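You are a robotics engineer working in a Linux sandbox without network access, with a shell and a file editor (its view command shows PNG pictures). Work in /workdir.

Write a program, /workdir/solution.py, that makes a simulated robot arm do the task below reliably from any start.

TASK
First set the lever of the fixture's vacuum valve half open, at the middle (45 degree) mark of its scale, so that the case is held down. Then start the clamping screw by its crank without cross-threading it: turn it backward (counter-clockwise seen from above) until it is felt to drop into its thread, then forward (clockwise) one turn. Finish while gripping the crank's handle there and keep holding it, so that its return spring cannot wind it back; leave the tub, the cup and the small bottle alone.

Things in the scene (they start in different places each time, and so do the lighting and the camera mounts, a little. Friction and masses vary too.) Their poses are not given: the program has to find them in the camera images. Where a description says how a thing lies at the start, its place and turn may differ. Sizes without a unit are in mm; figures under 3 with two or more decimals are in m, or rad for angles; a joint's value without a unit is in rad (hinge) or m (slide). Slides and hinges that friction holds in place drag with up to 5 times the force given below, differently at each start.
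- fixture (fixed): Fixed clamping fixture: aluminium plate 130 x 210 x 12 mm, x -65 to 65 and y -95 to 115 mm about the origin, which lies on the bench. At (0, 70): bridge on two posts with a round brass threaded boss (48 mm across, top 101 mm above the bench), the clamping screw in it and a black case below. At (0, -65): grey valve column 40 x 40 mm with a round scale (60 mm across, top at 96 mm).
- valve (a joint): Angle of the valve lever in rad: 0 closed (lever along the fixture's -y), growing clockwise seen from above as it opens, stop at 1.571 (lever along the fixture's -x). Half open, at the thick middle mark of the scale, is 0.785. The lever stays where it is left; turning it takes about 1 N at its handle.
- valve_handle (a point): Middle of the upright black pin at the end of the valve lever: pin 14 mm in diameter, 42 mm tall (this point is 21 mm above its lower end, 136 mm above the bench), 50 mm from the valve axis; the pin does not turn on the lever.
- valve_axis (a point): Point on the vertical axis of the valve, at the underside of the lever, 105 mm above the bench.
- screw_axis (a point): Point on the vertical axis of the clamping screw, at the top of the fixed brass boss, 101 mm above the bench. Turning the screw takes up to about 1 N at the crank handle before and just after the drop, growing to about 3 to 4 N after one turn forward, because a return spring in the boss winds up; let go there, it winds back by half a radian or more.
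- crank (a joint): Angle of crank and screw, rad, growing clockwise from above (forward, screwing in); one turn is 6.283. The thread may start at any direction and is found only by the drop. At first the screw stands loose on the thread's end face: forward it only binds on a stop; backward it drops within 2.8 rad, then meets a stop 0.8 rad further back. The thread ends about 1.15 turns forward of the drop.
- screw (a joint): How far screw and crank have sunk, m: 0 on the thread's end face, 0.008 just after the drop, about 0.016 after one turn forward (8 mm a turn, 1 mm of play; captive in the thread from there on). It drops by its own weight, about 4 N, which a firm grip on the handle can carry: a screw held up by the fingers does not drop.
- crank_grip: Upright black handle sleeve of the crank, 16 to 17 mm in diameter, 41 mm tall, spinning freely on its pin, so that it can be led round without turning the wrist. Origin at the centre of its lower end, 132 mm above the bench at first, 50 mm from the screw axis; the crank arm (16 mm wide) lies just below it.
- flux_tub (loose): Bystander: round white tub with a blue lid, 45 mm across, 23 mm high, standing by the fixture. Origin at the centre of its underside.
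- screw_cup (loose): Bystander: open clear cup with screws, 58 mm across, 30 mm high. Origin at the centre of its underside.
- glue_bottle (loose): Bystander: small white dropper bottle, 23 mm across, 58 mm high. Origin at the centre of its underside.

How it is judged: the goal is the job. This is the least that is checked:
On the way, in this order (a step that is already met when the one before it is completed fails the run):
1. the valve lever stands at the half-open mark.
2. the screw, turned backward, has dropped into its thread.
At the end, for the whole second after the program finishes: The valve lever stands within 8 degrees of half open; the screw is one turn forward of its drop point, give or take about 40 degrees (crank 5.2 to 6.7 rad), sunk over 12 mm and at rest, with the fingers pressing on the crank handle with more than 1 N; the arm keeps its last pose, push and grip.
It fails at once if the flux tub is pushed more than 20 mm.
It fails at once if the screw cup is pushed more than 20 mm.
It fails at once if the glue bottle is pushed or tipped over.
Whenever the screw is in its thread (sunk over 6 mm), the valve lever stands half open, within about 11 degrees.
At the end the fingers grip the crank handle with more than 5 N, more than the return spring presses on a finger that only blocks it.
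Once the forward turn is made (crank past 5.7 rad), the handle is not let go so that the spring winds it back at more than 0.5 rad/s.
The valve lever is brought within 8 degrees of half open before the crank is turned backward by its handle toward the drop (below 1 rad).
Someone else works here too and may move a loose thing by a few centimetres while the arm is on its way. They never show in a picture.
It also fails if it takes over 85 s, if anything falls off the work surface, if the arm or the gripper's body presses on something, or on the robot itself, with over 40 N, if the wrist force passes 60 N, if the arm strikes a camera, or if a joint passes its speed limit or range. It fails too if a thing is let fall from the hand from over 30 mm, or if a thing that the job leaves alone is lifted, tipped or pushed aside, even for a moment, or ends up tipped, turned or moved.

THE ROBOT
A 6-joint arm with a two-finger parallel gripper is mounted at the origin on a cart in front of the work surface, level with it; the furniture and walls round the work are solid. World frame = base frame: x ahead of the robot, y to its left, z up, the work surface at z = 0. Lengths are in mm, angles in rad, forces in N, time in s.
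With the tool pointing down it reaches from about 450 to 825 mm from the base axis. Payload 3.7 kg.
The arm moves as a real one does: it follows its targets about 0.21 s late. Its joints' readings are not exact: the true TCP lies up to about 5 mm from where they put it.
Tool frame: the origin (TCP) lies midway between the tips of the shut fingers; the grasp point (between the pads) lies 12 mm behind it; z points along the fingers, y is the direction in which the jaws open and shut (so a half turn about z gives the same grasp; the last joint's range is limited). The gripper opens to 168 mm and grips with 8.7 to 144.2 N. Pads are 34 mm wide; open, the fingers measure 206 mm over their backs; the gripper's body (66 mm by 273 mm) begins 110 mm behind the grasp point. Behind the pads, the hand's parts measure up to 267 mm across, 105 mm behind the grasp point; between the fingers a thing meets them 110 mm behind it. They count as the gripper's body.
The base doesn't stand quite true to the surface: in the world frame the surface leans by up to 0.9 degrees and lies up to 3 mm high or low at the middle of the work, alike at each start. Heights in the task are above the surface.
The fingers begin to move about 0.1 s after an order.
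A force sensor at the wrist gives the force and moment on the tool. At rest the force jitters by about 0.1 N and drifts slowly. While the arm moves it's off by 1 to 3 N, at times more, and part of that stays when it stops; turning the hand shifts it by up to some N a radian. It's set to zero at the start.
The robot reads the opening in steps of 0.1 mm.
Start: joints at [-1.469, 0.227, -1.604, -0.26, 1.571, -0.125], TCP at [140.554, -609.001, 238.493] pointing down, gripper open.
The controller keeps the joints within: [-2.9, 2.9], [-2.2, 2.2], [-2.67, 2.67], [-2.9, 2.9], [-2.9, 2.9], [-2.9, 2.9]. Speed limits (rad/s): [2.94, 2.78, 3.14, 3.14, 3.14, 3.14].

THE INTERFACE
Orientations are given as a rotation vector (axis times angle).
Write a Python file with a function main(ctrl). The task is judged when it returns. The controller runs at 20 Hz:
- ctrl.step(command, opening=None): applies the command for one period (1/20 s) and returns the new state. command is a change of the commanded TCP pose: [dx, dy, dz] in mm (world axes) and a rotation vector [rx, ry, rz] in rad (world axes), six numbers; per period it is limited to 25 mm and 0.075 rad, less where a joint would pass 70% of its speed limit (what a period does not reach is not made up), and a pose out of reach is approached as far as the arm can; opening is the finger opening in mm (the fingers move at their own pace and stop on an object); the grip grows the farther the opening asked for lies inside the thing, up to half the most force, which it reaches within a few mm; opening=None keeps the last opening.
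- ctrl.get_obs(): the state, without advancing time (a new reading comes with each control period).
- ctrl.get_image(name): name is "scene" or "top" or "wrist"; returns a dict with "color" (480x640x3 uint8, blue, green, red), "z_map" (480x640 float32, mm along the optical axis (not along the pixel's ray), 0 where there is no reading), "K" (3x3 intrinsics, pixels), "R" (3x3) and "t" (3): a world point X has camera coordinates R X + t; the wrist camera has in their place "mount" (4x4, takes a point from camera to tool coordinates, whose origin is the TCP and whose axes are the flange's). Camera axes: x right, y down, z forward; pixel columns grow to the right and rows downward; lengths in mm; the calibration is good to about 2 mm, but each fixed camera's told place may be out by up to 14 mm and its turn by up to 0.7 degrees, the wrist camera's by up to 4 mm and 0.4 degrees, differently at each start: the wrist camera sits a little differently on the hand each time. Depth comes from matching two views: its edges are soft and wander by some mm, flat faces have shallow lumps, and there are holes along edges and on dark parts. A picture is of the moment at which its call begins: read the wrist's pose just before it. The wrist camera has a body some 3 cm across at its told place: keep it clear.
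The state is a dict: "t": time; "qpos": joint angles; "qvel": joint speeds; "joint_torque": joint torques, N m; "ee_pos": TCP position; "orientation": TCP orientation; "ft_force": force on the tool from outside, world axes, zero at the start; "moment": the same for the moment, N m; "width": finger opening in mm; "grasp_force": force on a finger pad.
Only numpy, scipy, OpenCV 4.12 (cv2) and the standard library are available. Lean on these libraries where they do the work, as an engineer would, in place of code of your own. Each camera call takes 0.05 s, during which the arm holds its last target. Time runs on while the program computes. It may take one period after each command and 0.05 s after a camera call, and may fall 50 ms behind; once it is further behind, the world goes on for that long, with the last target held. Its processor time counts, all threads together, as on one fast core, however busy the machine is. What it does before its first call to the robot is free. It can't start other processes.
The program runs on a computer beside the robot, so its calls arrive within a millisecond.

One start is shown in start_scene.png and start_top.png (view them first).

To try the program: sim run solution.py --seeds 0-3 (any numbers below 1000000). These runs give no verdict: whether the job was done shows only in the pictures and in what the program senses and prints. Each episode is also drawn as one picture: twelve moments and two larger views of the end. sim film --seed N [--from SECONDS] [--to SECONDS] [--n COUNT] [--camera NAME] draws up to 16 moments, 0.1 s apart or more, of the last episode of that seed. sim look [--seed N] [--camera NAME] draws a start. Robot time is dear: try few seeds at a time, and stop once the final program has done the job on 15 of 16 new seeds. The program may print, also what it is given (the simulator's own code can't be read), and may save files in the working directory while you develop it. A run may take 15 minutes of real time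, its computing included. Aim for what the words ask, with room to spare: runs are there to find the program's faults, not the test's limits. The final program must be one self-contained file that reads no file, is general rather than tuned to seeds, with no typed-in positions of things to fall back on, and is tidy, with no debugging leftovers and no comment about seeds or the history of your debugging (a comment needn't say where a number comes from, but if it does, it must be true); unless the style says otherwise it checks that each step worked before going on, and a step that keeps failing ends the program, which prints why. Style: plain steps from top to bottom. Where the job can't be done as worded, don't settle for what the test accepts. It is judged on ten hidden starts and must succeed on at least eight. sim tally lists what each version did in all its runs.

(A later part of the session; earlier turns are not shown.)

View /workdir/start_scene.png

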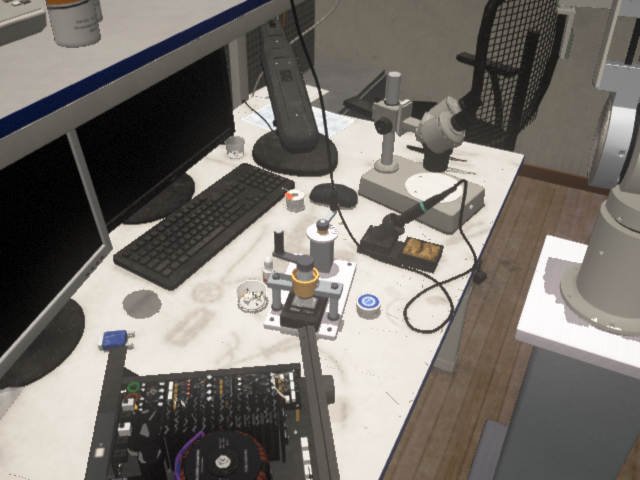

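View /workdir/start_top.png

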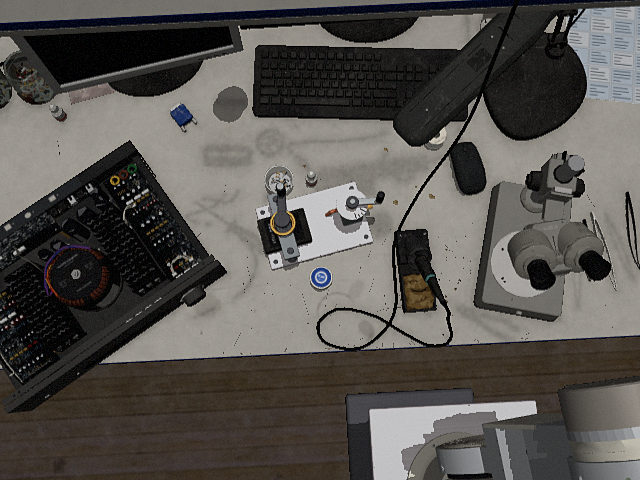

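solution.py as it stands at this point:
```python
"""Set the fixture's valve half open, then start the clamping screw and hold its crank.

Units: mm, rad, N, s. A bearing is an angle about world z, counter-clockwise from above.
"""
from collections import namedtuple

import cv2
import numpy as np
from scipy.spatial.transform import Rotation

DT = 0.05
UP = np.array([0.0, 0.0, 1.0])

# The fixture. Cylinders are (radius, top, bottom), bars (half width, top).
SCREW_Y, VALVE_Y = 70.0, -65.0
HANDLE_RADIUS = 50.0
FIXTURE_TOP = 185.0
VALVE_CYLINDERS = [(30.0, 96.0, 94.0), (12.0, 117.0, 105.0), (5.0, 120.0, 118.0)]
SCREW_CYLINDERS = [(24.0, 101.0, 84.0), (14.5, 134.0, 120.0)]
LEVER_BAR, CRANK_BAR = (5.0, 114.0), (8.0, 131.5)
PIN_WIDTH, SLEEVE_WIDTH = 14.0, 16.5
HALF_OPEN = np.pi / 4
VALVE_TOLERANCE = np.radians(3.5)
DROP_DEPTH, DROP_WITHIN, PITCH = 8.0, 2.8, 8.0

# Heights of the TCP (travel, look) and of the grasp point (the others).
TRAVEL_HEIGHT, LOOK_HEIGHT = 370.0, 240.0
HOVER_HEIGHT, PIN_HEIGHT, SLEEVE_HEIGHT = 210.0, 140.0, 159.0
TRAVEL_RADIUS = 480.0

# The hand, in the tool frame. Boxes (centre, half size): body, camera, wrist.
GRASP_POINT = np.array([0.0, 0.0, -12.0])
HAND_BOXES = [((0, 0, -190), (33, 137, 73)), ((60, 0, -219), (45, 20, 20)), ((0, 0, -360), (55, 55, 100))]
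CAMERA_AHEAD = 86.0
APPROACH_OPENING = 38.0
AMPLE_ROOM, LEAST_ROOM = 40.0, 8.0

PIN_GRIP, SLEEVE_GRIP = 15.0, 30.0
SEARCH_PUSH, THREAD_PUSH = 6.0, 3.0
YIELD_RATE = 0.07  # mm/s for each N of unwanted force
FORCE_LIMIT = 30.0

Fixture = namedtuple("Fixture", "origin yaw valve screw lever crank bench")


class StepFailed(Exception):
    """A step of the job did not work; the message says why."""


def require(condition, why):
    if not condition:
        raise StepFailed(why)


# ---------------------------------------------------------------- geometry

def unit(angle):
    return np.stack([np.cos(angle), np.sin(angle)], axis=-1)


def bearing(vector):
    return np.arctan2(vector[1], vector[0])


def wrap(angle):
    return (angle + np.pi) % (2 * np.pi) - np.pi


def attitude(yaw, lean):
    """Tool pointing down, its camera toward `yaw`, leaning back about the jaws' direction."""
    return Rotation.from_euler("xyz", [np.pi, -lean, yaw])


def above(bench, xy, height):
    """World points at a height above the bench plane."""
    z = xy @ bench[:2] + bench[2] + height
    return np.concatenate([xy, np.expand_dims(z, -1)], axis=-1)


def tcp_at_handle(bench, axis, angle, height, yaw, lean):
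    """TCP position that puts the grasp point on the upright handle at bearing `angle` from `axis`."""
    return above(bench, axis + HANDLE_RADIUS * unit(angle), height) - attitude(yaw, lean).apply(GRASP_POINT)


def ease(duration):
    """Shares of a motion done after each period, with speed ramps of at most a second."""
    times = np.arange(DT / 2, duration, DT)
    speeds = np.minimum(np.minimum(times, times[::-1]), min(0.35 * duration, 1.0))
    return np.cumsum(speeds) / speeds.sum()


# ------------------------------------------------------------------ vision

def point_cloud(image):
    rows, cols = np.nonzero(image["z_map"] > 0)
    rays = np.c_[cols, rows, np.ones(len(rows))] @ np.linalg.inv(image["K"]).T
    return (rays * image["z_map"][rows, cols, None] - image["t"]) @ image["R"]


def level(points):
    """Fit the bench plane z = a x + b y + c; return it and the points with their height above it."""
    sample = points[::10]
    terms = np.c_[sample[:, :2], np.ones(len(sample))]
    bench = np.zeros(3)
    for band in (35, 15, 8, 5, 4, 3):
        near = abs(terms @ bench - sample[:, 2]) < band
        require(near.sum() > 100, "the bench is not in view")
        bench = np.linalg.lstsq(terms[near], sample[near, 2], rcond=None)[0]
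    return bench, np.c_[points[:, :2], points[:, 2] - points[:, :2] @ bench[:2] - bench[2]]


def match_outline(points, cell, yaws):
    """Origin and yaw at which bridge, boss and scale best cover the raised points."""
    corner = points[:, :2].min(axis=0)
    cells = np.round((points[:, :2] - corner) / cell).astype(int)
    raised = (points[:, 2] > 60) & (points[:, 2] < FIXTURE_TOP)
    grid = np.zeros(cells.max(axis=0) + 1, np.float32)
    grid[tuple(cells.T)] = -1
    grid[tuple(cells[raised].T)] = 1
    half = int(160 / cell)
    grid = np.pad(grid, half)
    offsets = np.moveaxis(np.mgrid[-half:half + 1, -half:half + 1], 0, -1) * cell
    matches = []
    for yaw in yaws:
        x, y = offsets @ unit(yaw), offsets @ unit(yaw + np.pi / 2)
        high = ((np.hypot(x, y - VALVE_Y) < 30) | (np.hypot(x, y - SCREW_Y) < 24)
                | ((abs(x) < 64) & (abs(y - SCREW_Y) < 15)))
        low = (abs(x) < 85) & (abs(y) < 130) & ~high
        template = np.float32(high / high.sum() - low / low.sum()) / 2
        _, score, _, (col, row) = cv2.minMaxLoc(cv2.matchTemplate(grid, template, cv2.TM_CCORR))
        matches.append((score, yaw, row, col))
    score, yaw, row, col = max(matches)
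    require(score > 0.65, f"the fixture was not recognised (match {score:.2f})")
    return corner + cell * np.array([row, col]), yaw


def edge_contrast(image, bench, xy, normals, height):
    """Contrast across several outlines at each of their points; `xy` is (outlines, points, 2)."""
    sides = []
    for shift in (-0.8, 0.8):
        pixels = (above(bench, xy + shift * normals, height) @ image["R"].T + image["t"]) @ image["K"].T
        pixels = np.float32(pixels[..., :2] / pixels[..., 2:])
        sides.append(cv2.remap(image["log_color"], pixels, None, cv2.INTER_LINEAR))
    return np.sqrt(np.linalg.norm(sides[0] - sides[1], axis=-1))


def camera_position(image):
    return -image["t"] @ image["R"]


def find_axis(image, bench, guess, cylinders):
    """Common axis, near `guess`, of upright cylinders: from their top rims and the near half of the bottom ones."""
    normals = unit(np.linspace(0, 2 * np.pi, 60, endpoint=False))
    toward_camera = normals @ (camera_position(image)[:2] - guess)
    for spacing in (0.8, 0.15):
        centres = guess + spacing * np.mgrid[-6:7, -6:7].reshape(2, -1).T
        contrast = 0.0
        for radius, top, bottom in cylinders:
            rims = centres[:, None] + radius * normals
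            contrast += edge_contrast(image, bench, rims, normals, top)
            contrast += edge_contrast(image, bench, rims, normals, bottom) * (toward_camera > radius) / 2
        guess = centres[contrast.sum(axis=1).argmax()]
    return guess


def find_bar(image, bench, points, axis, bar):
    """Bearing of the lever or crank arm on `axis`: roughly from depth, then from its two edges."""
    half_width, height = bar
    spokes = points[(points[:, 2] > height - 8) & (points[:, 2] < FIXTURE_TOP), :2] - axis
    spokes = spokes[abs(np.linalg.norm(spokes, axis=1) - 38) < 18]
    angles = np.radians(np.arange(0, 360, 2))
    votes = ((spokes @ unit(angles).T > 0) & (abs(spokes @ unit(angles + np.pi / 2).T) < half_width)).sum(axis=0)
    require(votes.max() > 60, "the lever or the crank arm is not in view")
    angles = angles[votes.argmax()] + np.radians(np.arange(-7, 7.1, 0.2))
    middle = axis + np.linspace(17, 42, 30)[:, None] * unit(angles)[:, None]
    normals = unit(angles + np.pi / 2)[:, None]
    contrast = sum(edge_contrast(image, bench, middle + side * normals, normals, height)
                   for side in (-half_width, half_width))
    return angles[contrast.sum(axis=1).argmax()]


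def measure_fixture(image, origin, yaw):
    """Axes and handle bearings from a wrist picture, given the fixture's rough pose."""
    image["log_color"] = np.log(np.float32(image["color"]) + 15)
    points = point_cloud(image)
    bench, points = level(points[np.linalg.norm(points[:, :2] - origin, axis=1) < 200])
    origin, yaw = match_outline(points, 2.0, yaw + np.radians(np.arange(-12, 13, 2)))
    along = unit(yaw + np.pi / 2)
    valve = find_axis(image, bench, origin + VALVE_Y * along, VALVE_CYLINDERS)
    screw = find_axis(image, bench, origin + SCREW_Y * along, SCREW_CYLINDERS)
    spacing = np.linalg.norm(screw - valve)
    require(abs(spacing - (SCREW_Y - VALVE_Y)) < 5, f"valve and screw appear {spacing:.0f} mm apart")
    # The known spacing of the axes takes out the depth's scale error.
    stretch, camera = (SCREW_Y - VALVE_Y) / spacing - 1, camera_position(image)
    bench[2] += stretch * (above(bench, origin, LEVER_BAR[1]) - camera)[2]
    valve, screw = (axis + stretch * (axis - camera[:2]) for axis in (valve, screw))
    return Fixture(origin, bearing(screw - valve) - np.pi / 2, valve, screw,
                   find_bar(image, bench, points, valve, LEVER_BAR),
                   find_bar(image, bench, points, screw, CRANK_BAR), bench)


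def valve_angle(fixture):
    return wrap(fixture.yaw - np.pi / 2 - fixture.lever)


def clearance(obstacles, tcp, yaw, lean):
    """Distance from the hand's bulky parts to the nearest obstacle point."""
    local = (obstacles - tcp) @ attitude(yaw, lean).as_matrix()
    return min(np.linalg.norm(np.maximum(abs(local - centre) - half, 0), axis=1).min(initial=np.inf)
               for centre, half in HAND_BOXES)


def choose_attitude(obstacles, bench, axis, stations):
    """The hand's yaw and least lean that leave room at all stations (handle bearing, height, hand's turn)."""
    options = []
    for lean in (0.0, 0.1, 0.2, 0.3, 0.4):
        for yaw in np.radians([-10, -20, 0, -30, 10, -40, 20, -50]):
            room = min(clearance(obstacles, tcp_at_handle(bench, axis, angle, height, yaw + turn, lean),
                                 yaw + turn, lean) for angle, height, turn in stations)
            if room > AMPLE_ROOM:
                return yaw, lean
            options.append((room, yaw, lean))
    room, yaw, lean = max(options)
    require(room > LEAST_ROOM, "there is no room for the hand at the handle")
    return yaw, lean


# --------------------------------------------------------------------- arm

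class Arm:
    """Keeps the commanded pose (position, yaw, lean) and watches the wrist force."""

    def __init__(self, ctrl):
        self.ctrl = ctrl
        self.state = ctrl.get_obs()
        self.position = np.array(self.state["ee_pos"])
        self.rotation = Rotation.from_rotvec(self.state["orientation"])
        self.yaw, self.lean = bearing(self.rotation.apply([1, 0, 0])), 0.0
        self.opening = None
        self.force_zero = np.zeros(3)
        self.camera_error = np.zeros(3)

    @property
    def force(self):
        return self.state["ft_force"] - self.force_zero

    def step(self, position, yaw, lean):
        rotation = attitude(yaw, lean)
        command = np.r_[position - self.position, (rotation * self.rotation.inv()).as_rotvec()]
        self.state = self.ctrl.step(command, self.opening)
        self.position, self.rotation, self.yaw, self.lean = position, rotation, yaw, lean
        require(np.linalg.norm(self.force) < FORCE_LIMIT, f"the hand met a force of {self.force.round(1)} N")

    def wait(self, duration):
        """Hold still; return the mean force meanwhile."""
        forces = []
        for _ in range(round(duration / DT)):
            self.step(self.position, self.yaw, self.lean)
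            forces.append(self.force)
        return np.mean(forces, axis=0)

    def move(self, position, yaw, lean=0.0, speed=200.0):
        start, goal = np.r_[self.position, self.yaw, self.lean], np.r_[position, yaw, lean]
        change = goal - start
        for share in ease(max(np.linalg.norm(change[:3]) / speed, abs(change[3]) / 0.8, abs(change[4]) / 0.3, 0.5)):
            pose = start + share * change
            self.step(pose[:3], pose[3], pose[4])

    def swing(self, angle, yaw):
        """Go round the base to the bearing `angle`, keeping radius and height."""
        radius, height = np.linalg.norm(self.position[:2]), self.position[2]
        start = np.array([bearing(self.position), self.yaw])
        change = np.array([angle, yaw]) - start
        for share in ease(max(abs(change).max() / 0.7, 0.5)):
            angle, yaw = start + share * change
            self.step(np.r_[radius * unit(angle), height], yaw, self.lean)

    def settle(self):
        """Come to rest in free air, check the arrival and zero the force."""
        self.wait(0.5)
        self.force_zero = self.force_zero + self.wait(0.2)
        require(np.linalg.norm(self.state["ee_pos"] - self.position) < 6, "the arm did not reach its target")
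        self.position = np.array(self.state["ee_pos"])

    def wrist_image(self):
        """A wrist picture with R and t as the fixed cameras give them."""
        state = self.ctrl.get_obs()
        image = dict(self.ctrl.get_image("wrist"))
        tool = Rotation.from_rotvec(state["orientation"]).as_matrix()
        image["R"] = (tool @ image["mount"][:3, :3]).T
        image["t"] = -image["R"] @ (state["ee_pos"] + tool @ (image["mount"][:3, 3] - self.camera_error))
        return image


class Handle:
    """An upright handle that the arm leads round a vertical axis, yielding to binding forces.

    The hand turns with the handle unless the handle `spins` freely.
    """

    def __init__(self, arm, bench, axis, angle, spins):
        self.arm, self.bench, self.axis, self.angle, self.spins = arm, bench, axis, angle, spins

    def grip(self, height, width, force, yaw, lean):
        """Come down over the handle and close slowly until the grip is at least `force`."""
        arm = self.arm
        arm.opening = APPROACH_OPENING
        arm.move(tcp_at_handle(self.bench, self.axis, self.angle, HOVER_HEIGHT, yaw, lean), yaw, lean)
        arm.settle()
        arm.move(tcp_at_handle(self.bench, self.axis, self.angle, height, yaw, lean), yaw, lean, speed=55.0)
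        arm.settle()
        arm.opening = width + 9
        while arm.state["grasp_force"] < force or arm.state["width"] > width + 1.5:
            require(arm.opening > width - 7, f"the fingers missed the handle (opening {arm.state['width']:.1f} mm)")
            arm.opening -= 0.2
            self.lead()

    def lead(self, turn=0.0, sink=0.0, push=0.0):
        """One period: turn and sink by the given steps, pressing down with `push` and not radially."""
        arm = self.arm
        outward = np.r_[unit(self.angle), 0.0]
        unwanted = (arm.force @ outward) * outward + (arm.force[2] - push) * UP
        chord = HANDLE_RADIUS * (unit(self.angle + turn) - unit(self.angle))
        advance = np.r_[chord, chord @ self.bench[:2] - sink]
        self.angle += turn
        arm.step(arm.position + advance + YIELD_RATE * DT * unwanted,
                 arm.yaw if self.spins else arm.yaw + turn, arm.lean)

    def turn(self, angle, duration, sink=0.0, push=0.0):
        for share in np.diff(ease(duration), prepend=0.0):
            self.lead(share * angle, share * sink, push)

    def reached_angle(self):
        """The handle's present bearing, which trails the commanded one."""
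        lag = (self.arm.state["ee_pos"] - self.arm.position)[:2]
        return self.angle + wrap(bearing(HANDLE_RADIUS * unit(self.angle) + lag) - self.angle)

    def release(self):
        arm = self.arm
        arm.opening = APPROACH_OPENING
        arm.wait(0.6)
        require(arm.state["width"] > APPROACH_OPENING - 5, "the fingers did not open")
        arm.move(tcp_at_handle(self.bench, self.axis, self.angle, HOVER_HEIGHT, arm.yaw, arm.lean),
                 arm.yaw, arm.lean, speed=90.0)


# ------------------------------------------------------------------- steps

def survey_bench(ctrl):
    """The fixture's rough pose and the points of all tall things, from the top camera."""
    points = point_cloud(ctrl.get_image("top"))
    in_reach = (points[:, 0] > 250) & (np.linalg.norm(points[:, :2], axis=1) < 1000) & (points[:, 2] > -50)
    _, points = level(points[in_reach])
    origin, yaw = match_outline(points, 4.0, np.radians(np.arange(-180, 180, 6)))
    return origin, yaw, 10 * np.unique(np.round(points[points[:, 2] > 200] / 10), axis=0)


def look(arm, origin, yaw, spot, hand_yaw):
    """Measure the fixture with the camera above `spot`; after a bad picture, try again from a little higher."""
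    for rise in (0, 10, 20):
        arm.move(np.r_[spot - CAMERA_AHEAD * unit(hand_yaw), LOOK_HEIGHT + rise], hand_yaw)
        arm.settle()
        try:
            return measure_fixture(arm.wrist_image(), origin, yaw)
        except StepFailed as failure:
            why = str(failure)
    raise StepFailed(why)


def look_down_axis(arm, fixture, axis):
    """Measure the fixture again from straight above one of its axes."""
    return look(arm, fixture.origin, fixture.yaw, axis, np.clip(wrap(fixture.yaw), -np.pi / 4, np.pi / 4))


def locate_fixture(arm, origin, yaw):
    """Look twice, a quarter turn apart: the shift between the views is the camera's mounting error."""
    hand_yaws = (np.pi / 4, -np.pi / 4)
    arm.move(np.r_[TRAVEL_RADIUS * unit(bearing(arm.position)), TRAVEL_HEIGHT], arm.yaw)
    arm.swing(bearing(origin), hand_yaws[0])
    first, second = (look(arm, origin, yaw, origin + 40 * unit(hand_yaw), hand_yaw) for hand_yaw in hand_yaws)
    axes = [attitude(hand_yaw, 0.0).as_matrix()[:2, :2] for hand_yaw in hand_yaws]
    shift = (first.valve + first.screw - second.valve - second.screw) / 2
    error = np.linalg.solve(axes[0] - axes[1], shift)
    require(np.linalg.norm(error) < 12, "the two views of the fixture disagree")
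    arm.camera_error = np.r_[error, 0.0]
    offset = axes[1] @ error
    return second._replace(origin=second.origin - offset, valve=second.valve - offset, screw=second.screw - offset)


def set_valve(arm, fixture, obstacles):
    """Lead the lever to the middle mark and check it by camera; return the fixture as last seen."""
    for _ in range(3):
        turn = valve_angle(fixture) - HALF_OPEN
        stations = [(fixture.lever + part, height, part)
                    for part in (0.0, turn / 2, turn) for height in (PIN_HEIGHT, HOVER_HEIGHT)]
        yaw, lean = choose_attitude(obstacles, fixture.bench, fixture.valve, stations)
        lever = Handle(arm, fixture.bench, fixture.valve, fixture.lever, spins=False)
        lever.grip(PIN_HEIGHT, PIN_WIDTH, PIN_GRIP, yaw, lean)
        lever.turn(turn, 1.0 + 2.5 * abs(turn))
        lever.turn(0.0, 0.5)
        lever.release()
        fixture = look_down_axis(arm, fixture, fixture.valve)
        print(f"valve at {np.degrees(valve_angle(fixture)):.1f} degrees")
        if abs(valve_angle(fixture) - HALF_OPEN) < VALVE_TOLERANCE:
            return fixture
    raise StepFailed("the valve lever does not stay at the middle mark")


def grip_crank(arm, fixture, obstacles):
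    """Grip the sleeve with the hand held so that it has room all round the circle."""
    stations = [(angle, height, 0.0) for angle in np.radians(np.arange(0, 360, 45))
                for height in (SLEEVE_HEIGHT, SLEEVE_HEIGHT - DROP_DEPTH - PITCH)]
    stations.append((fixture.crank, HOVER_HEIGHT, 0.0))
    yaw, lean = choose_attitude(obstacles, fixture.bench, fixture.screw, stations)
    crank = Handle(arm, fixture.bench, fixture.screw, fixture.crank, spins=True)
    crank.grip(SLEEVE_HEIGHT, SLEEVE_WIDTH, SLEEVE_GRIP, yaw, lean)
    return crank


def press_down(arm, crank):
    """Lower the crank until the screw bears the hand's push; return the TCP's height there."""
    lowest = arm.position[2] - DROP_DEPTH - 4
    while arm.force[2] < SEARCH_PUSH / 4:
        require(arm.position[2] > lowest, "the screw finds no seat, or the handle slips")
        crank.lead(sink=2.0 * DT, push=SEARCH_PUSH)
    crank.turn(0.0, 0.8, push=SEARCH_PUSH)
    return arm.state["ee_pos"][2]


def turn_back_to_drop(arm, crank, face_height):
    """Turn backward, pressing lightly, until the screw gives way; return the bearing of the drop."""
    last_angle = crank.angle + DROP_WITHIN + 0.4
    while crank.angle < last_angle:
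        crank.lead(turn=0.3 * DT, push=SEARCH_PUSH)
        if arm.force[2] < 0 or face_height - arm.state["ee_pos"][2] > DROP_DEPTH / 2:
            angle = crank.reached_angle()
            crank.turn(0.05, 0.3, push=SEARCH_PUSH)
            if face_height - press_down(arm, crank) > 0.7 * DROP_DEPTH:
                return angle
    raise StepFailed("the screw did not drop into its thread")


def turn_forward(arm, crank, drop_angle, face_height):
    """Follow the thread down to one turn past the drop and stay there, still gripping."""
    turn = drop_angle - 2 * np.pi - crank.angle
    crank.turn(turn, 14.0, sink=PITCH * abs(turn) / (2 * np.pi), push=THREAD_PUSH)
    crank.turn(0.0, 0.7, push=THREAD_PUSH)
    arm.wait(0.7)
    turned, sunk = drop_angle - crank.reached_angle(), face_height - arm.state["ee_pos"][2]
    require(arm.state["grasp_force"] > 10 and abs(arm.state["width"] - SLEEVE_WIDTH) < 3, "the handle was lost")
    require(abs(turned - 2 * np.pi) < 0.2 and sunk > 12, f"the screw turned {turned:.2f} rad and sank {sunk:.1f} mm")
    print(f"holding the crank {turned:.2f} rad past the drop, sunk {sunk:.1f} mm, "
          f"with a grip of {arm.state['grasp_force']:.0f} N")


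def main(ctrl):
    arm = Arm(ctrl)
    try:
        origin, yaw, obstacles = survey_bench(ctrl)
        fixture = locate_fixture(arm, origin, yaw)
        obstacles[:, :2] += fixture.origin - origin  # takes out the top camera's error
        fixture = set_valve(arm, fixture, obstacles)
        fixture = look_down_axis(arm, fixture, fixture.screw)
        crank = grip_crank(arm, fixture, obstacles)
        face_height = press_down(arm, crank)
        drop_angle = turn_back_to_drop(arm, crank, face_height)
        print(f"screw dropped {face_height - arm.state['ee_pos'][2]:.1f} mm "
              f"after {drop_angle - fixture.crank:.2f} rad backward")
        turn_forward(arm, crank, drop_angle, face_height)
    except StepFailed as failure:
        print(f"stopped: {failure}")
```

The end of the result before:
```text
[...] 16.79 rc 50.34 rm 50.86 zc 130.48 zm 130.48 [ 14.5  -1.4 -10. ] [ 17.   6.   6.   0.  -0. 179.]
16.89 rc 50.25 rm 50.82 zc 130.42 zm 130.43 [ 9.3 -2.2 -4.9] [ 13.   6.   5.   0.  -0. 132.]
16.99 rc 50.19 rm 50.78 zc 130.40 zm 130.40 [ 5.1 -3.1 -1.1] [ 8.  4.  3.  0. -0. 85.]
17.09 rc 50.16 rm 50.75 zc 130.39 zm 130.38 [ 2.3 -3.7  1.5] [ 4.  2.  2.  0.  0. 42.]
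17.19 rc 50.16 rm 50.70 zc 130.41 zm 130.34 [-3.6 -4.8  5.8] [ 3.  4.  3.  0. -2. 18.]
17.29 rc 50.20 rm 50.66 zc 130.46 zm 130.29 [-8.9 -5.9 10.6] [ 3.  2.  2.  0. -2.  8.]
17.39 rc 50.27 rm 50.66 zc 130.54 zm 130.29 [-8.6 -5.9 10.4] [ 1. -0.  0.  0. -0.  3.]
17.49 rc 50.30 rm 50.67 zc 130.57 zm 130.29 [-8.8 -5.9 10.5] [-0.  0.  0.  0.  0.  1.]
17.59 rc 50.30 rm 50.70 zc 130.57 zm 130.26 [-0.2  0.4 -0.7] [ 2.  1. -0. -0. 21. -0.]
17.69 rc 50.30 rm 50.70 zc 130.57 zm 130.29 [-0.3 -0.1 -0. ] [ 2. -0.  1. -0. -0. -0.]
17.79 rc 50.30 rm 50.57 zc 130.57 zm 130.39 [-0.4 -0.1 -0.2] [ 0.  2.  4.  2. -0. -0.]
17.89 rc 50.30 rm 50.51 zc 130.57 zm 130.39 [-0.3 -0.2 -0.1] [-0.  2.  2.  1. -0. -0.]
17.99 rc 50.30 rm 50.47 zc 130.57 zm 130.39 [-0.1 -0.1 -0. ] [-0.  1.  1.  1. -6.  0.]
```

```bash
cd /workdir; sed -i 's/PIN_GRIP, SLEEVE_GRIP = 15.0, 30.0/PIN_GRIP, SLEEVE_GRIP = 5.0, 30.0/; s/> width + 1.5:/> width + 0.6:/; s/1.0 + 2.5 \* abs(turn)/1.5 + 5.0 * abs(turn)/; s/^FORCE_LIMIT = 30.0/FORCE_LIMIT = 38.0/' solution.py; cat solution.py dbg_tail.py > dbg.py; sim run dbg.py --seeds 12; python3 -c "
import pickle,numpy as np
L,IM=pickle.load(open('d/run_566_219.pkl','rb'));m=(L[:,0]>15)&(L[:,0]<19);print(np.percentile(L[m,11],[0,50,100]))"
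```

```text
seed 12: ran (59.56 s, 0.41 s of it while the program computed)
  peaks (forces smoothed over 0.04 s; joint_speed as a share of its limit): {'wrist_N': 20.67, 'joint_speed': 0.5}
  printed:
     see [522.3 160.3] [604.3 267.5] 135.0 [-37.4  13.4  48.4]
     see [522.9 158.3] [605.  265.5] 135.0 [-37.4  14.   47.2]
     grip t=14.4 yaw -0.17 lean 0.0 room 84 [-7.5 -6.6  7.8] 13.870000000000001 9.4
     see [521.7 158.2] [604.1 265.2] 135.0 [-37.6  44.8  48.2]
    valve at 44.8 degrees
     see [520.  158.6] [602.2 265.7] 135.0 [-37.5  45.3  48.6]
     grip t=29.4 yaw -0.52 lean 0.3 room 58 [3.  4.5 0.9] 16.060000000000002 33.8
    screw dropped 8.3 mm after 2.50 rad backward
    holding the crank 6.28 rad past the drop, sunk 16.3 mm, with a grip of 46 N
     id 566_219 maxF [16.9  6.7 12.6] q3 -2.23
seed 12 drawn, picture: /workdir/pics/film_14_12.png
1 run
[19.22462538 19.56685938 19.74583536]
```

```bash
cd /workdir; sim run solution.py --seeds 100-105
```

```bash
cd /workdir; sed -n '1,45p;255,440p' solution.py
```

```text
seed 100: ran (59.13 s, 0.38 s of it while the program computed)
  peaks (forces smoothed over 0.04 s; joint_speed as a share of its limit): {'wrist_N': 17.46, 'joint_speed': 0.47}
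  printed:
    valve at 45.6 degrees
    screw dropped 6.5 mm after 2.58 rad backward
    holding the crank 6.28 rad past the drop, sunk 14.3 mm, with a grip of 45 N
seed 101: ran (58.93 s, 0.47 s of it while the program computed)
  peaks (forces smoothed over 0.04 s; joint_speed as a share of its limit): {'wrist_N': 9.9, 'joint_speed': 0.43}
  printed:
    valve at 42.9 degrees
    screw dropped 7.6 mm after 1.45 rad backward
    holding the crank 6.28 rad past the drop, sunk 15.6 mm, with a grip of 45 N
seed 102: ran (55.0 s, 0.35 s of it while the program computed)
  peaks (forces smoothed over 0.04 s; joint_speed as a share of its limit): {'wrist_N': 10.21, 'joint_speed': 0.52}
  printed:
    valve at 45.0 degrees
    screw dropped 6.8 mm after 1.06 rad backward
    holding the crank 6.28 rad past the drop, sunk 14.8 mm, with a grip of 45 N
seed 103: ran (56.35 s, 0.45 s of it while the program computed)
  peaks (forces smoothed over 0.04 s; joint_speed as a share of its limit): {'wrist_N': 9.65, 'joint_speed': 0.52}
  printed:
    valve at 44.8 degrees
    screw dropped 7.3 mm after 0.90 rad backward
    holding the crank 6.28 rad past the drop, sunk 15.3 mm, with a grip of 46 N
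seed 104: ran (56.05 s, 0.3 s of it while the program computed)
  peaks (forces smoothed over 0.04 s; joint_speed as a share of its limit): {'wrist_N': 10.01, 'joint_speed': 0.55}
  printed:
    valve at 44.7 degrees
    screw dropped 7.5 mm after 1.28 rad backward
    holding the crank 6.28 rad past the drop, sunk 15.5 mm, with a grip of 44 N
seed 105: ran (57.09 s, 0.34 s of it while the program computed)
  peaks (forces smoothed over 0.04 s; joint_speed as a share of its limit): {'wrist_N': 9.06, 'joint_speed': 0.53}
  printed:
    valve at 46.0 degrees
    screw dropped 7.5 mm after 1.89 rad backward
    holding the crank 6.28 rad past the drop, sunk 15.5 mm, with a grip of 44 N
seed 100 drawn, picture: /workdir/pics/film_20_100.png
seed 101 drawn, picture: /workdir/pics/film_20_101.png
seed 102 drawn, picture: /workdir/pics/film_20_102.png
seed 103 drawn, picture: /workdir/pics/film_20_103.png
seed 104 drawn, picture: /workdir/pics/film_20_104.png
seed 105 drawn, picture: /workdir/pics/film_20_105.png
6 run
```

```text
"""Set the fixture's valve half open, then start the clamping screw and hold its crank.

Units: mm, rad, N, s. A bearing is an angle about world z, counter-clockwise from above.
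"""
from collections import namedtuple

import cv2
import numpy as np
from scipy.spatial.transform import Rotation

DT = 0.05
UP = np.array([0.0, 0.0, 1.0])

# The fixture. Cylinders are (radius, top, bottom), bars (half width, top).
SCREW_Y, VALVE_Y = 70.0, -65.0
HANDLE_RADIUS = 50.0
FIXTURE_TOP = 185.0
VALVE_CYLINDERS = [(30.0, 96.0, 94.0), (12.0, 117.0, 105.0), (5.0, 120.0, 118.0)]
SCREW_CYLINDERS = [(24.0, 101.0, 84.0), (14.5, 134.0, 120.0)]
LEVER_BAR, CRANK_BAR = (5.0, 114.0), (8.0, 131.5)
PIN_WIDTH, SLEEVE_WIDTH = 14.0, 16.5
HALF_OPEN = np.pi / 4
VALVE_TOLERANCE = np.radians(3.5)
DROP_DEPTH, DROP_WITHIN, PITCH = 8.0, 2.8, 8.0

# Heights of the TCP (travel, look) and of the grasp point (the others).
TRAVEL_HEIGHT, LOOK_HEIGHT = 370.0, 240.0
HOVER_HEIGHT, PIN_HEIGHT, SLEEVE_HEIGHT = 210.0, 140.0, 159.0
TRAVEL_RADIUS = 480.0

# The hand, in the tool frame. Boxes (centre, half size): body, camera, wrist.
GRASP_POINT = np.array([0.0, 0.0, -12.0])
HAND_BOXES = [((0, 0, -190), (33, 137, 73)), ((60, 0, -219), (45, 20, 20)), ((0, 0, -360), (55, 55, 100))]
CAMERA_AHEAD = 86.0
APPROACH_OPENING = 38.0
AMPLE_ROOM, LEAST_ROOM = 40.0, 8.0

PIN_GRIP, SLEEVE_GRIP = 5.0, 30.0
SEARCH_PUSH, THREAD_PUSH = 6.0, 3.0
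YIELD_RATE = 0.07  # mm/s for each N of unwanted force
FORCE_LIMIT = 38.0

Fixture = namedtuple("Fixture", "origin yaw valve screw lever crank bench")


        """Hold still; return the mean force meanwhile."""
        forces = []
        for _ in range(round(duration / DT)):
            self.step(self.position, self.yaw, self.lean)
            forces.append(self.force)
        return np.mean(forces, axis=0)

    def move(self, position, yaw, lean=0.0, speed=200.0):
        start, goal = np.r_[self.position, self.yaw, self.lean], np.r_[position, yaw, lean]
        change = goal - start
        for share in ease(max(np.linalg.norm(change[:3]) / speed, abs(change[3]) / 0.8, abs(change[4]) / 0.3, 0.5)):
            pose = start + share * change
            self.step(pose[:3], pose[3], pose[4])

    def swing(self, angle, yaw):
        """Go round the base to the bearing `angle`, keeping radius and height."""
        radius, height = np.linalg.norm(self.position[:2]), self.position[2]
        start = np.array([bearing(self.position), self.yaw])
        change = np.array([angle, yaw]) - start
        for share in ease(max(abs(change).max() / 0.7, 0.5)):
            angle, yaw = start + share * change
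            self.step(np.r_[radius * unit(angle), height], yaw, self.lean)

    def settle(self):
        """Come to rest in free air, check the arrival and zero the force."""
        self.wait(0.5)
        self.force_zero = self.force_zero + self.wait(0.2)
        require(np.linalg.norm(self.state["ee_pos"] - self.position) < 6, "the arm did not reach its target")
        self.position = np.array(self.state["ee_pos"])

    def wrist_image(self):
        """A wrist picture with R and t as the fixed cameras give them."""
        state = self.ctrl.get_obs()
        image = dict(self.ctrl.get_image("wrist"))
        tool = Rotation.from_rotvec(state["orientation"]).as_matrix()
        image["R"] = (tool @ image["mount"][:3, :3]).T
        image["t"] = -image["R"] @ (state["ee_pos"] + tool @ (image["mount"][:3, 3] - self.camera_error))
        return image


class Handle:
    """An upright handle that the arm leads round a vertical axis, yielding to binding forces.

    The hand turns with the handle unless the handle `spins` freely.
    """

    def __init__(self, arm, bench, axis, angle, spins):
        self.arm, self.bench, self.axis, self.angle, self.spins = arm, bench, axis, angle, spins

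    def grip(self, height, width, force, yaw, lean):
        """Come down over the handle and close slowly until the grip is at least `force`."""
        arm = self.arm
        arm.opening = APPROACH_OPENING
        arm.move(tcp_at_handle(self.bench, self.axis, self.angle, HOVER_HEIGHT, yaw, lean), yaw, lean)
        arm.settle()
        arm.move(tcp_at_handle(self.bench, self.axis, self.angle, height, yaw, lean), yaw, lean, speed=55.0)
        arm.settle()
        arm.opening = width + 9
        while arm.state["grasp_force"] < force or arm.state["width"] > width + 0.6:
            require(arm.opening > width - 7, f"the fingers missed the handle (opening {arm.state['width']:.1f} mm)")
            arm.opening -= 0.2
            self.lead()

    def lead(self, turn=0.0, sink=0.0, push=0.0):
        """One period: turn and sink by the given steps, pressing down with `push` and not radially."""
        arm = self.arm
        outward = np.r_[unit(self.angle), 0.0]
        unwanted = (arm.force @ outward) * outward + (arm.force[2] - push) * UP
        chord = HANDLE_RADIUS * (unit(self.angle + turn) - unit(self.angle))
        advance = np.r_[chord, chord @ self.bench[:2] - sink]
        self.angle += turn
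        arm.step(arm.position + advance + YIELD_RATE * DT * unwanted,
                 arm.yaw if self.spins else arm.yaw + turn, arm.lean)

    def turn(self, angle, duration, sink=0.0, push=0.0):
        for share in np.diff(ease(duration), prepend=0.0):
            self.lead(share * angle, share * sink, push)

    def reached_angle(self):
        """The handle's present bearing, which trails the commanded one."""
        lag = (self.arm.state["ee_pos"] - self.arm.position)[:2]
        return self.angle + wrap(bearing(HANDLE_RADIUS * unit(self.angle) + lag) - self.angle)

    def release(self):
        arm = self.arm
        arm.opening = APPROACH_OPENING
        arm.wait(0.6)
        require(arm.state["width"] > APPROACH_OPENING - 5, "the fingers did not open")
        arm.move(tcp_at_handle(self.bench, self.axis, self.angle, HOVER_HEIGHT, arm.yaw, arm.lean),
                 arm.yaw, arm.lean, speed=90.0)


# ------------------------------------------------------------------- steps

def survey_bench(ctrl):
    """The fixture's rough pose and the points of all tall things, from the top camera."""
    points = point_cloud(ctrl.get_image("top"))
    in_reach = (points[:, 0] > 250) & (np.linalg.norm(points[:, :2], axis=1) < 1000) & (points[:, 2] > -50)
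    _, points = level(points[in_reach])
    origin, yaw = match_outline(points, 4.0, np.radians(np.arange(-180, 180, 6)))
    return origin, yaw, 10 * np.unique(np.round(points[points[:, 2] > 200] / 10), axis=0)


def look(arm, origin, yaw, spot, hand_yaw):
    """Measure the fixture with the camera above `spot`; after a bad picture, try again from a little higher."""
    for rise in (0, 10, 20):
        arm.move(np.r_[spot - CAMERA_AHEAD * unit(hand_yaw), LOOK_HEIGHT + rise], hand_yaw)
        arm.settle()
        try:
            return measure_fixture(arm.wrist_image(), origin, yaw)
        except StepFailed as failure:
            why = str(failure)
    raise StepFailed(why)


def look_down_axis(arm, fixture, axis):
    """Measure the fixture again from straight above one of its axes."""
    return look(arm, fixture.origin, fixture.yaw, axis, np.clip(wrap(fixture.yaw), -np.pi / 4, np.pi / 4))


def locate_fixture(arm, origin, yaw):
    """Look twice, a quarter turn apart: the shift between the views is the camera's mounting error."""
    hand_yaws = (np.pi / 4, -np.pi / 4)
    arm.move(np.r_[TRAVEL_RADIUS * unit(bearing(arm.position)), TRAVEL_HEIGHT], arm.yaw)
    arm.swing(bearing(origin), hand_yaws[0])
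    first, second = (look(arm, origin, yaw, origin + 40 * unit(hand_yaw), hand_yaw) for hand_yaw in hand_yaws)
    axes = [attitude(hand_yaw, 0.0).as_matrix()[:2, :2] for hand_yaw in hand_yaws]
    shift = (first.valve + first.screw - second.valve - second.screw) / 2
    error = np.linalg.solve(axes[0] - axes[1], shift)
    require(np.linalg.norm(error) < 12, "the two views of the fixture disagree")
    arm.camera_error = np.r_[error, 0.0]
    offset = axes[1] @ error
    return second._replace(origin=second.origin - offset, valve=second.valve - offset, screw=second.screw - offset)


def set_valve(arm, fixture, obstacles):
    """Lead the lever to the middle mark and check it by camera; return the fixture as last seen."""
    for _ in range(3):
        turn = valve_angle(fixture) - HALF_OPEN
        stations = [(fixture.lever + part, height, part)
                    for part in (0.0, turn / 2, turn) for height in (PIN_HEIGHT, HOVER_HEIGHT)]
        yaw, lean = choose_attitude(obstacles, fixture.bench, fixture.valve, stations)
        lever = Handle(arm, fixture.bench, fixture.valve, fixture.lever, spins=False)
        lever.grip(PIN_HEIGHT, PIN_WIDTH, PIN_GRIP, yaw, lean)
        lever.turn(turn, 1.5 + 5.0 * abs(turn))
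        lever.turn(0.0, 0.5)
        lever.release()
        fixture = look_down_axis(arm, fixture, fixture.valve)
        print(f"valve at {np.degrees(valve_angle(fixture)):.1f} degrees")
        if abs(valve_angle(fixture) - HALF_OPEN) < VALVE_TOLERANCE:
            return fixture
    raise StepFailed("the valve lever does not stay at the middle mark")


def grip_crank(arm, fixture, obstacles):
    """Grip the sleeve with the hand held so that it has room all round the circle."""
    stations = [(angle, height, 0.0) for angle in np.radians(np.arange(0, 360, 45))
                for height in (SLEEVE_HEIGHT, SLEEVE_HEIGHT - DROP_DEPTH - PITCH)]
    stations.append((fixture.crank, HOVER_HEIGHT, 0.0))
    yaw, lean = choose_attitude(obstacles, fixture.bench, fixture.screw, stations)
    crank = Handle(arm, fixture.bench, fixture.screw, fixture.crank, spins=True)
    crank.grip(SLEEVE_HEIGHT, SLEEVE_WIDTH, SLEEVE_GRIP, yaw, lean)
    return crank


def press_down(arm, crank):
    """Lower the crank until the screw bears the hand's push; return the TCP's height there."""
    lowest = arm.position[2] - DROP_DEPTH - 4
    while arm.force[2] < SEARCH_PUSH / 4:
        require(arm.position[2] > lowest, "the screw finds no seat, or the handle slips")
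        crank.lead(sink=2.0 * DT, push=SEARCH_PUSH)
    crank.turn(0.0, 0.8, push=SEARCH_PUSH)
    return arm.state["ee_pos"][2]


def turn_back_to_drop(arm, crank, face_height):
    """Turn backward, pressing lightly, until the screw gives way; return the bearing of the drop."""
    last_angle = crank.angle + DROP_WITHIN + 0.4
    while crank.angle < last_angle:
        crank.lead(turn=0.3 * DT, push=SEARCH_PUSH)
        if arm.force[2] < 0 or face_height - arm.state["ee_pos"][2] > DROP_DEPTH / 2:
            angle = crank.reached_angle()
            crank.turn(0.05, 0.3, push=SEARCH_PUSH)
            if face_height - press_down(arm, crank) > 0.7 * DROP_DEPTH:
                return angle
    raise StepFailed("the screw did not drop into its thread")
```

```bash
cd /workdir; python3 - <<'E'
s=open('solution.py').read()
s=s.replace('''arm.state["ee_pos"][2]''','crank.height()').replace("""arm.state['ee_pos'][2]""",'crank.height()')
s=s.replace('''    def release(self):''','''    def height(self):
        """The TCP's present height above the bench."""
        position = self.arm.state["ee_pos"]
        return position[2] - above(self.bench, position[:2], 0.0)[2]

    def release(self):''')
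s=s.replace("0.7 * DROP_DEPTH","0.65 * DROP_DEPTH")
open('solution.py','w').write(s)
open('probe.py','w').write(s+'''
def turn_forward(arm,crank,drop,face):
    while crank.angle<drop+1.1 and arm.force[:2]@unit(crank.angle+np.pi/2)>-6: crank.lead(turn=.1*DT,push=3)
    print('back stop',crank.reached_angle()-drop,face-crank.height())
''')
E
grep -n "height()" solution.py; sim run probe.py --seeds 100
```

```text
432:    return crank.height()
440:        if arm.force[2] < 0 or face_height - crank.height() > DROP_DEPTH / 2:
454:    turned, sunk = drop_angle - crank.reached_angle(), face_height - crank.height()
472:        print(f"screw dropped {face_height - crank.height():.1f} mm "
seed 100: ran (51.63 s, 0.38 s of it while the program computed)
  peaks (forces smoothed over 0.04 s; joint_speed as a share of its limit): {'wrist_N': 17.46, 'joint_speed': 0.47}
  printed:
    valve at 45.6 degrees
    screw dropped 7.8 mm after 2.58 rad backward
    back stop 0.8645235674221876 7.183690085584857
seed 100 drawn, picture: /workdir/pics/film_21_100.png
1 run
```

```bash
cd /workdir; sim run solution.py --seeds 200-207 | grep -v drawn
```

```text
seed 200: ran (56.6 s, 0.35 s of it while the program computed)
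  peaks (forces smoothed over 0.04 s; joint_speed as a share of its limit): {'wrist_N': 8.5, 'joint_speed': 0.56}
  printed:
    valve at 45.2 degrees
    screw dropped 7.9 mm after 1.28 rad backward
    holding the crank 6.28 rad past the drop, sunk 15.9 mm, with a grip of 45 N
seed 201: ran (54.41 s, 0.31 s of it while the program computed)
  peaks (forces smoothed over 0.04 s; joint_speed as a share of its limit): {'wrist_N': 9.74, 'joint_speed': 0.54}
  printed:
    valve at 45.3 degrees
    screw dropped 7.7 mm after 0.90 rad backward
    holding the crank 6.28 rad past the drop, sunk 15.6 mm, with a grip of 45 N
seed 202: ran (59.46 s, 0.31 s of it while the program computed)
  peaks (forces smoothed over 0.04 s; joint_speed as a share of its limit): {'wrist_N': 10.68, 'joint_speed': 0.53}
  printed:
    valve at 44.4 degrees
    screw dropped 7.7 mm after 2.07 rad backward
    holding the crank 6.28 rad past the drop, sunk 15.7 mm, with a grip of 45 N
seed 203: ran (55.1 s, 0.25 s of it while the program computed)
  peaks (forces smoothed over 0.04 s; joint_speed as a share of its limit): {'wrist_N': 9.11, 'joint_speed': 0.51}
  printed:
    valve at 45.0 degrees
    screw dropped 8.0 mm after 1.14 rad backward
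    holding the crank 6.29 rad past the drop, sunk 15.9 mm, with a grip of 45 N
seed 204: ran (58.18 s, 0.43 s of it while the program computed)
  peaks (forces smoothed over 0.04 s; joint_speed as a share of its limit): {'wrist_N': 9.92, 'joint_speed': 0.42}
  printed:
    valve at 44.7 degrees
    screw dropped 7.2 mm after 1.85 rad backward
    holding the crank 6.28 rad past the drop, sunk 15.2 mm, with a grip of 45 N
seed 205: ran (57.35 s, 0.2 s of it while the program computed)
  peaks (forces smoothed over 0.04 s; joint_speed as a share of its limit): {'wrist_N': 9.88, 'joint_speed': 0.42}
  printed:
    valve at 45.3 degrees
    screw dropped 7.7 mm after 1.48 rad backward
    holding the crank 6.28 rad past the drop, sunk 15.7 mm, with a grip of 46 N
seed 206: ran (58.13 s, 0.42 s of it while the program computed)
  peaks (forces smoothed over 0.04 s; joint_speed as a share of its limit): {'wrist_N': 11.37, 'joint_speed': 0.56}
  printed:
    valve at 44.7 degrees
    screw dropped 7.8 mm after 1.90 rad backward
    holding the crank 6.28 rad past the drop, sunk 15.7 mm, with a grip of 47 N
seed 207: ran (54.96 s, 0.26 s of it while the program computed)
  peaks (forces smoothed over 0.04 s; joint_speed as a share of its limit): {'wrist_N': 10.08, 'joint_speed': 0.52}
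  printed:
    valve at 42.8 degrees
    screw dropped 7.9 mm after 0.90 rad backward
    holding the crank 6.28 rad past the drop, sunk 15.8 mm, with a grip of 45 N
8 run
```

```bash
cd /workdir; sim run solution.py --seeds 208-215 | grep -v drawn; sim tally; python3 -c "
import cv2,glob,numpy as np
I=[cv2.resize(cv2.imread(glob.glob(f'pics/film_*_{s}.png')[0])[675:],None,fx=.55,fy=.55,interpolation=cv2.INTER_AREA) for s in range(200,216)];I+=[I[0]*0]*2
cv2.imwrite('a.png',np.vstack([np.hstack(I[k:k+3]) for k in range(0,18,3)]))"
```

View /workdir/a.png

```text
seed 208: ran (62.05 s, 0.4 s of it while the program computed)
  peaks (forces smoothed over 0.04 s; joint_speed as a share of its limit): {'wrist_N': 9.24, 'joint_speed': 0.42}
  printed:
    valve at 44.9 degrees
    screw dropped 7.5 mm after 2.53 rad backward
    holding the crank 6.28 rad past the drop, sunk 15.5 mm, with a grip of 47 N
seed 209: ran (58.77 s, 0.47 s of it while the program computed)
  peaks (forces smoothed over 0.04 s; joint_speed as a share of its limit): {'wrist_N': 8.72, 'joint_speed': 0.51}
  printed:
    valve at 44.7 degrees
    screw dropped 7.9 mm after 1.76 rad backward
    holding the crank 6.28 rad past the drop, sunk 15.7 mm, with a grip of 45 N
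seed 210: ran (58.43 s, 0.47 s of it while the program computed)
  peaks (forces smoothed over 0.04 s; joint_speed as a share of its limit): {'wrist_N': 9.36, 'joint_speed': 0.43}
  printed:
    valve at 45.4 degrees
    screw dropped 8.5 mm after 1.65 rad backward
    holding the crank 6.28 rad past the drop, sunk 16.4 mm, with a grip of 45 N
seed 211: ran (56.81 s, 0.41 s of it while the program computed)
  peaks (forces smoothed over 0.04 s; joint_speed as a share of its limit): {'wrist_N': 10.42, 'joint_speed': 0.56}
  printed:
    valve at 41.9 degrees
    screw dropped 7.7 mm after 1.22 rad backward
    holding the crank 6.28 rad past the drop, sunk 15.6 mm, with a grip of 47 N
seed 212: ran (56.86 s, 0.36 s of it while the program computed)
  peaks (forces smoothed over 0.04 s; joint_speed as a share of its limit): {'wrist_N': 9.23, 'joint_speed': 0.54}
  printed:
    valve at 46.4 degrees
    screw dropped 8.1 mm after 1.35 rad backward
    holding the crank 6.28 rad past the drop, sunk 16.1 mm, with a grip of 45 N
seed 213: ran (60.02 s, 0.37 s of it while the program computed)
  peaks (forces smoothed over 0.04 s; joint_speed as a share of its limit): {'wrist_N': 10.26, 'joint_speed': 0.52}
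  printed:
    valve at 43.8 degrees
    screw dropped 7.3 mm after 2.41 rad backward
    holding the crank 6.28 rad past the drop, sunk 15.3 mm, with a grip of 43 N
seed 214: ran (61.6 s, 0.45 s of it while the program computed)
  peaks (forces smoothed over 0.04 s; joint_speed as a share of its limit): {'wrist_N': 9.27, 'joint_speed': 0.43}
  printed:
    valve at 45.6 degrees
    screw dropped 7.7 mm after 2.31 rad backward
    holding the crank 6.28 rad past the drop, sunk 15.7 mm, with a grip of 45 N
seed 215: ran (55.83 s, 0.47 s of it while the program computed)
  peaks (forces smoothed over 0.04 s; joint_speed as a share of its limit): {'wrist_N': 9.97, 'joint_speed': 0.42}
  printed:
    valve at 46.9 degrees
    screw dropped 8.1 mm after 0.85 rad backward
    holding the crank 6.28 rad past the drop, sunk 16.1 mm, with a grip of 45 N
8 run
version 1, cap.py: 4 runs, on seeds 0-3; peak wrist force 0 N, highest fall 0 mm, largest shift of a thing to be left alone 0 mm
version 2, cap2.py: 2 runs, on seeds 1-2; peak wrist force 3 N, highest fall 0 mm, largest shift of a thing to be left alone 0 mm
version 3, dbg.py: 1 runs, on seeds 1; peak wrist force 10 N, highest fall 0 mm, largest shift of a thing to be left alone 0 mm
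version 4, dbg.py: 4 runs, on seeds 3,8-9,12; peak wrist force 18 N, highest fall 0 mm, largest shift of a thing to be left alone 0 mm
version 5, dbg.py: 2 runs, on seeds 12-13; peak wrist force 24 N, highest fall 0 mm, largest shift of a thing to be left alone 0 mm
version 6, dbg.py: 1 runs, on seeds 12; peak wrist force 21 N, highest fall 0 mm, largest shift of a thing to be left alone 0 mm
version 7, solution.py: 6 runs, on seeds 100-105; peak wrist force 18 N, highest fall 0 mm, largest shift of a thing to be left alone 0 mm
version 8, probe.py: 1 runs, on seeds 100; peak wrist force 18 N, highest fall 0 mm, largest shift of a thing to be left alone 0 mm
version 9, solution.py as it stands: 16 runs, on seeds 200-215; peak wrist force 11 N, highest fall 0 mm, largest shift of a thing to be left alone 0 mm
```

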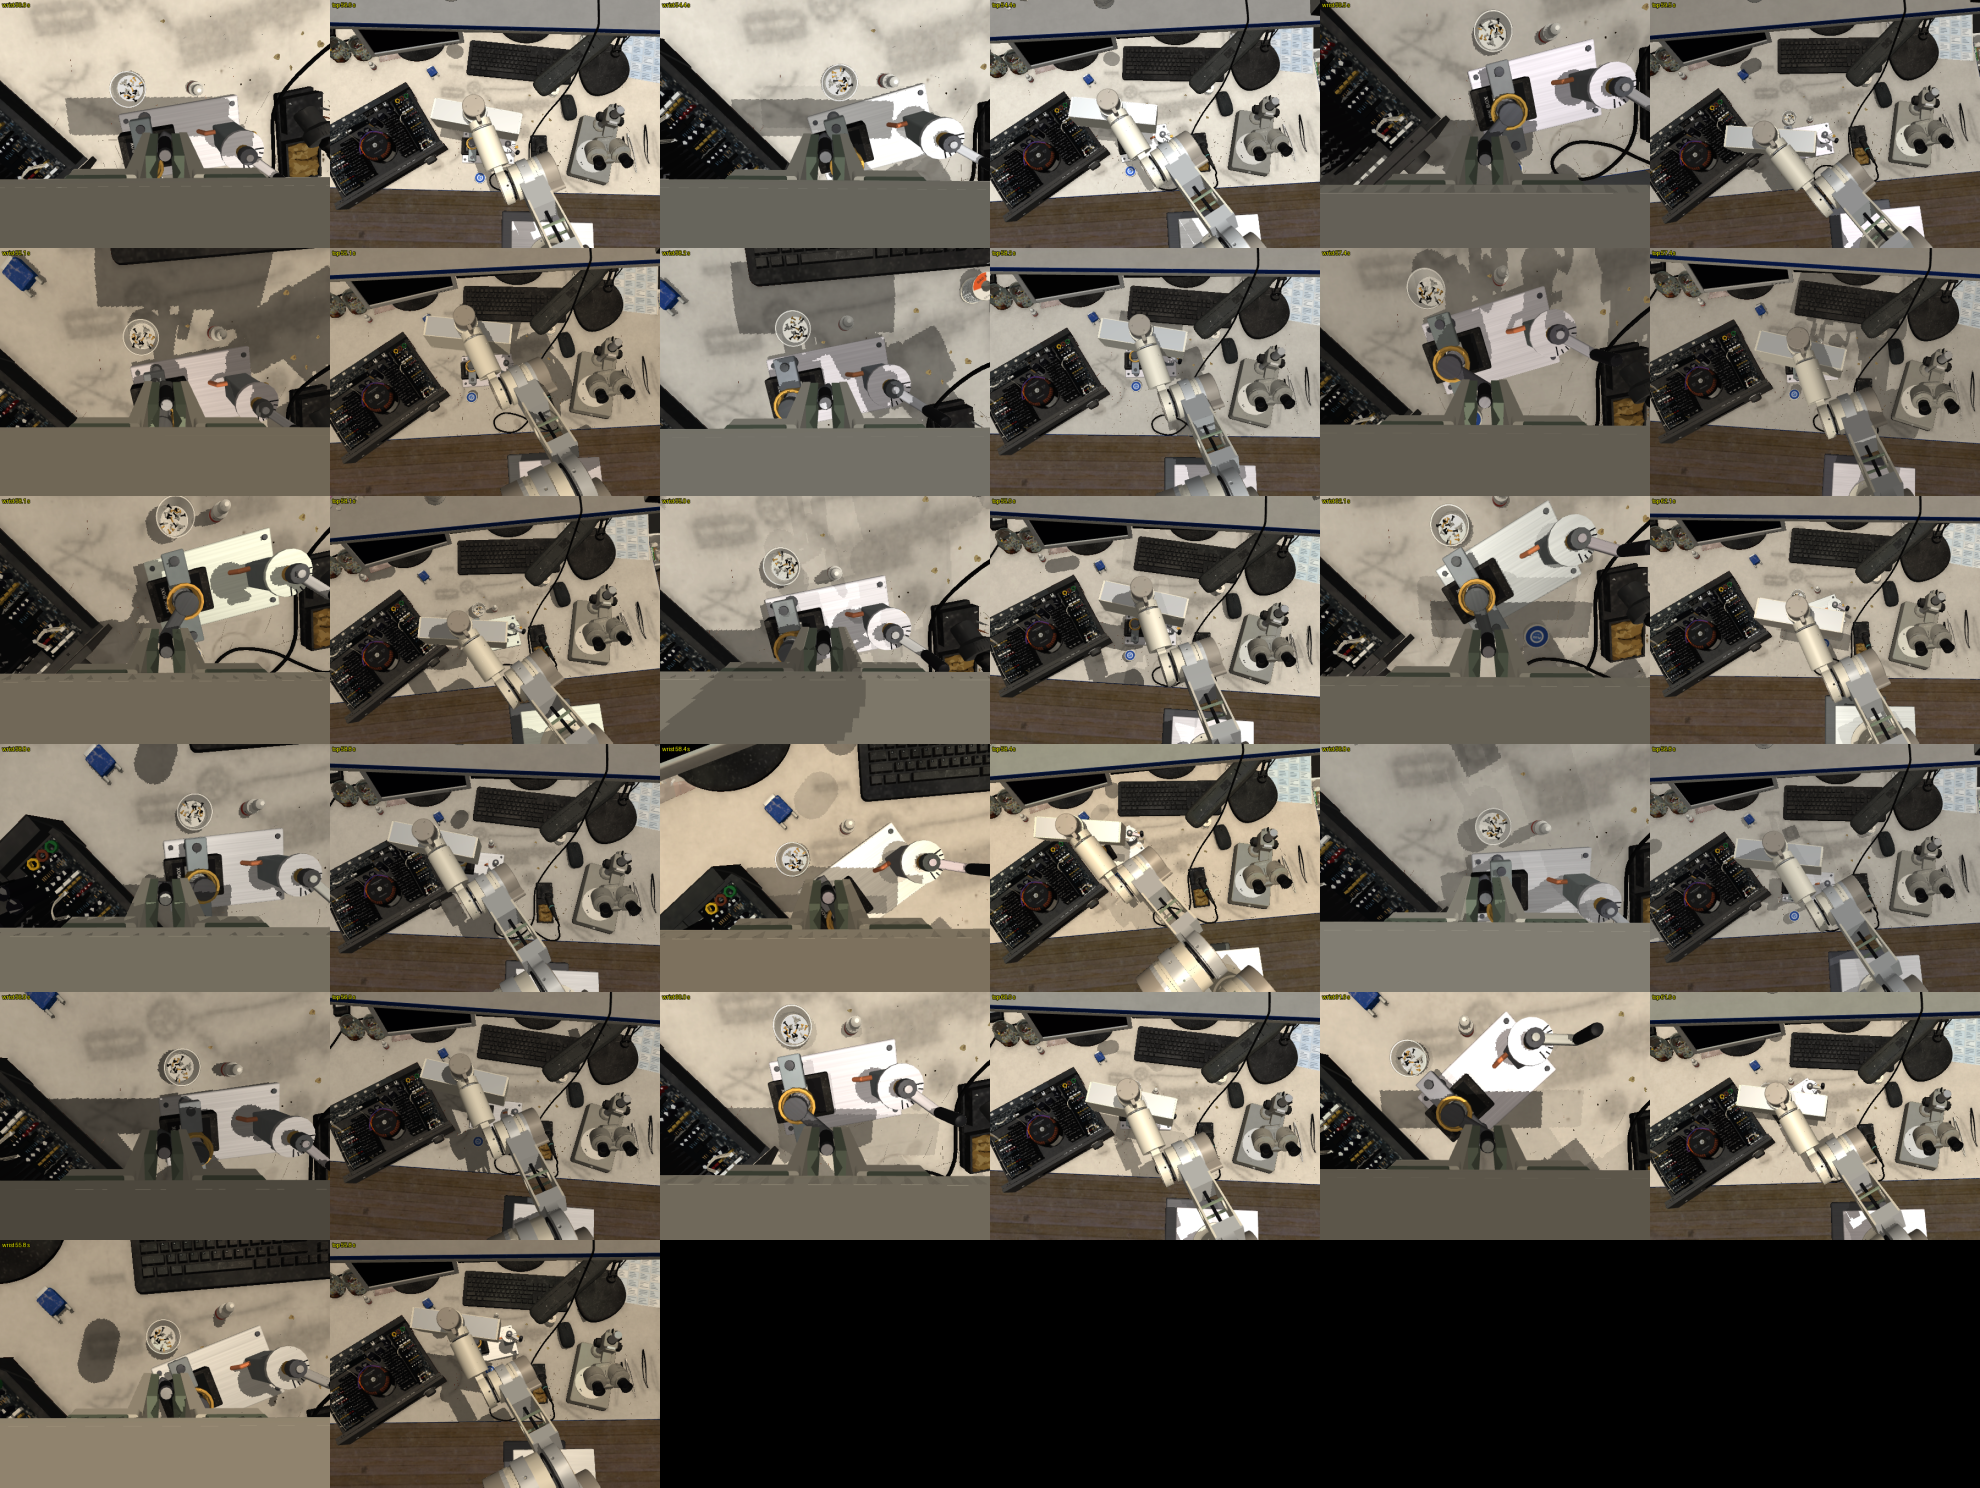

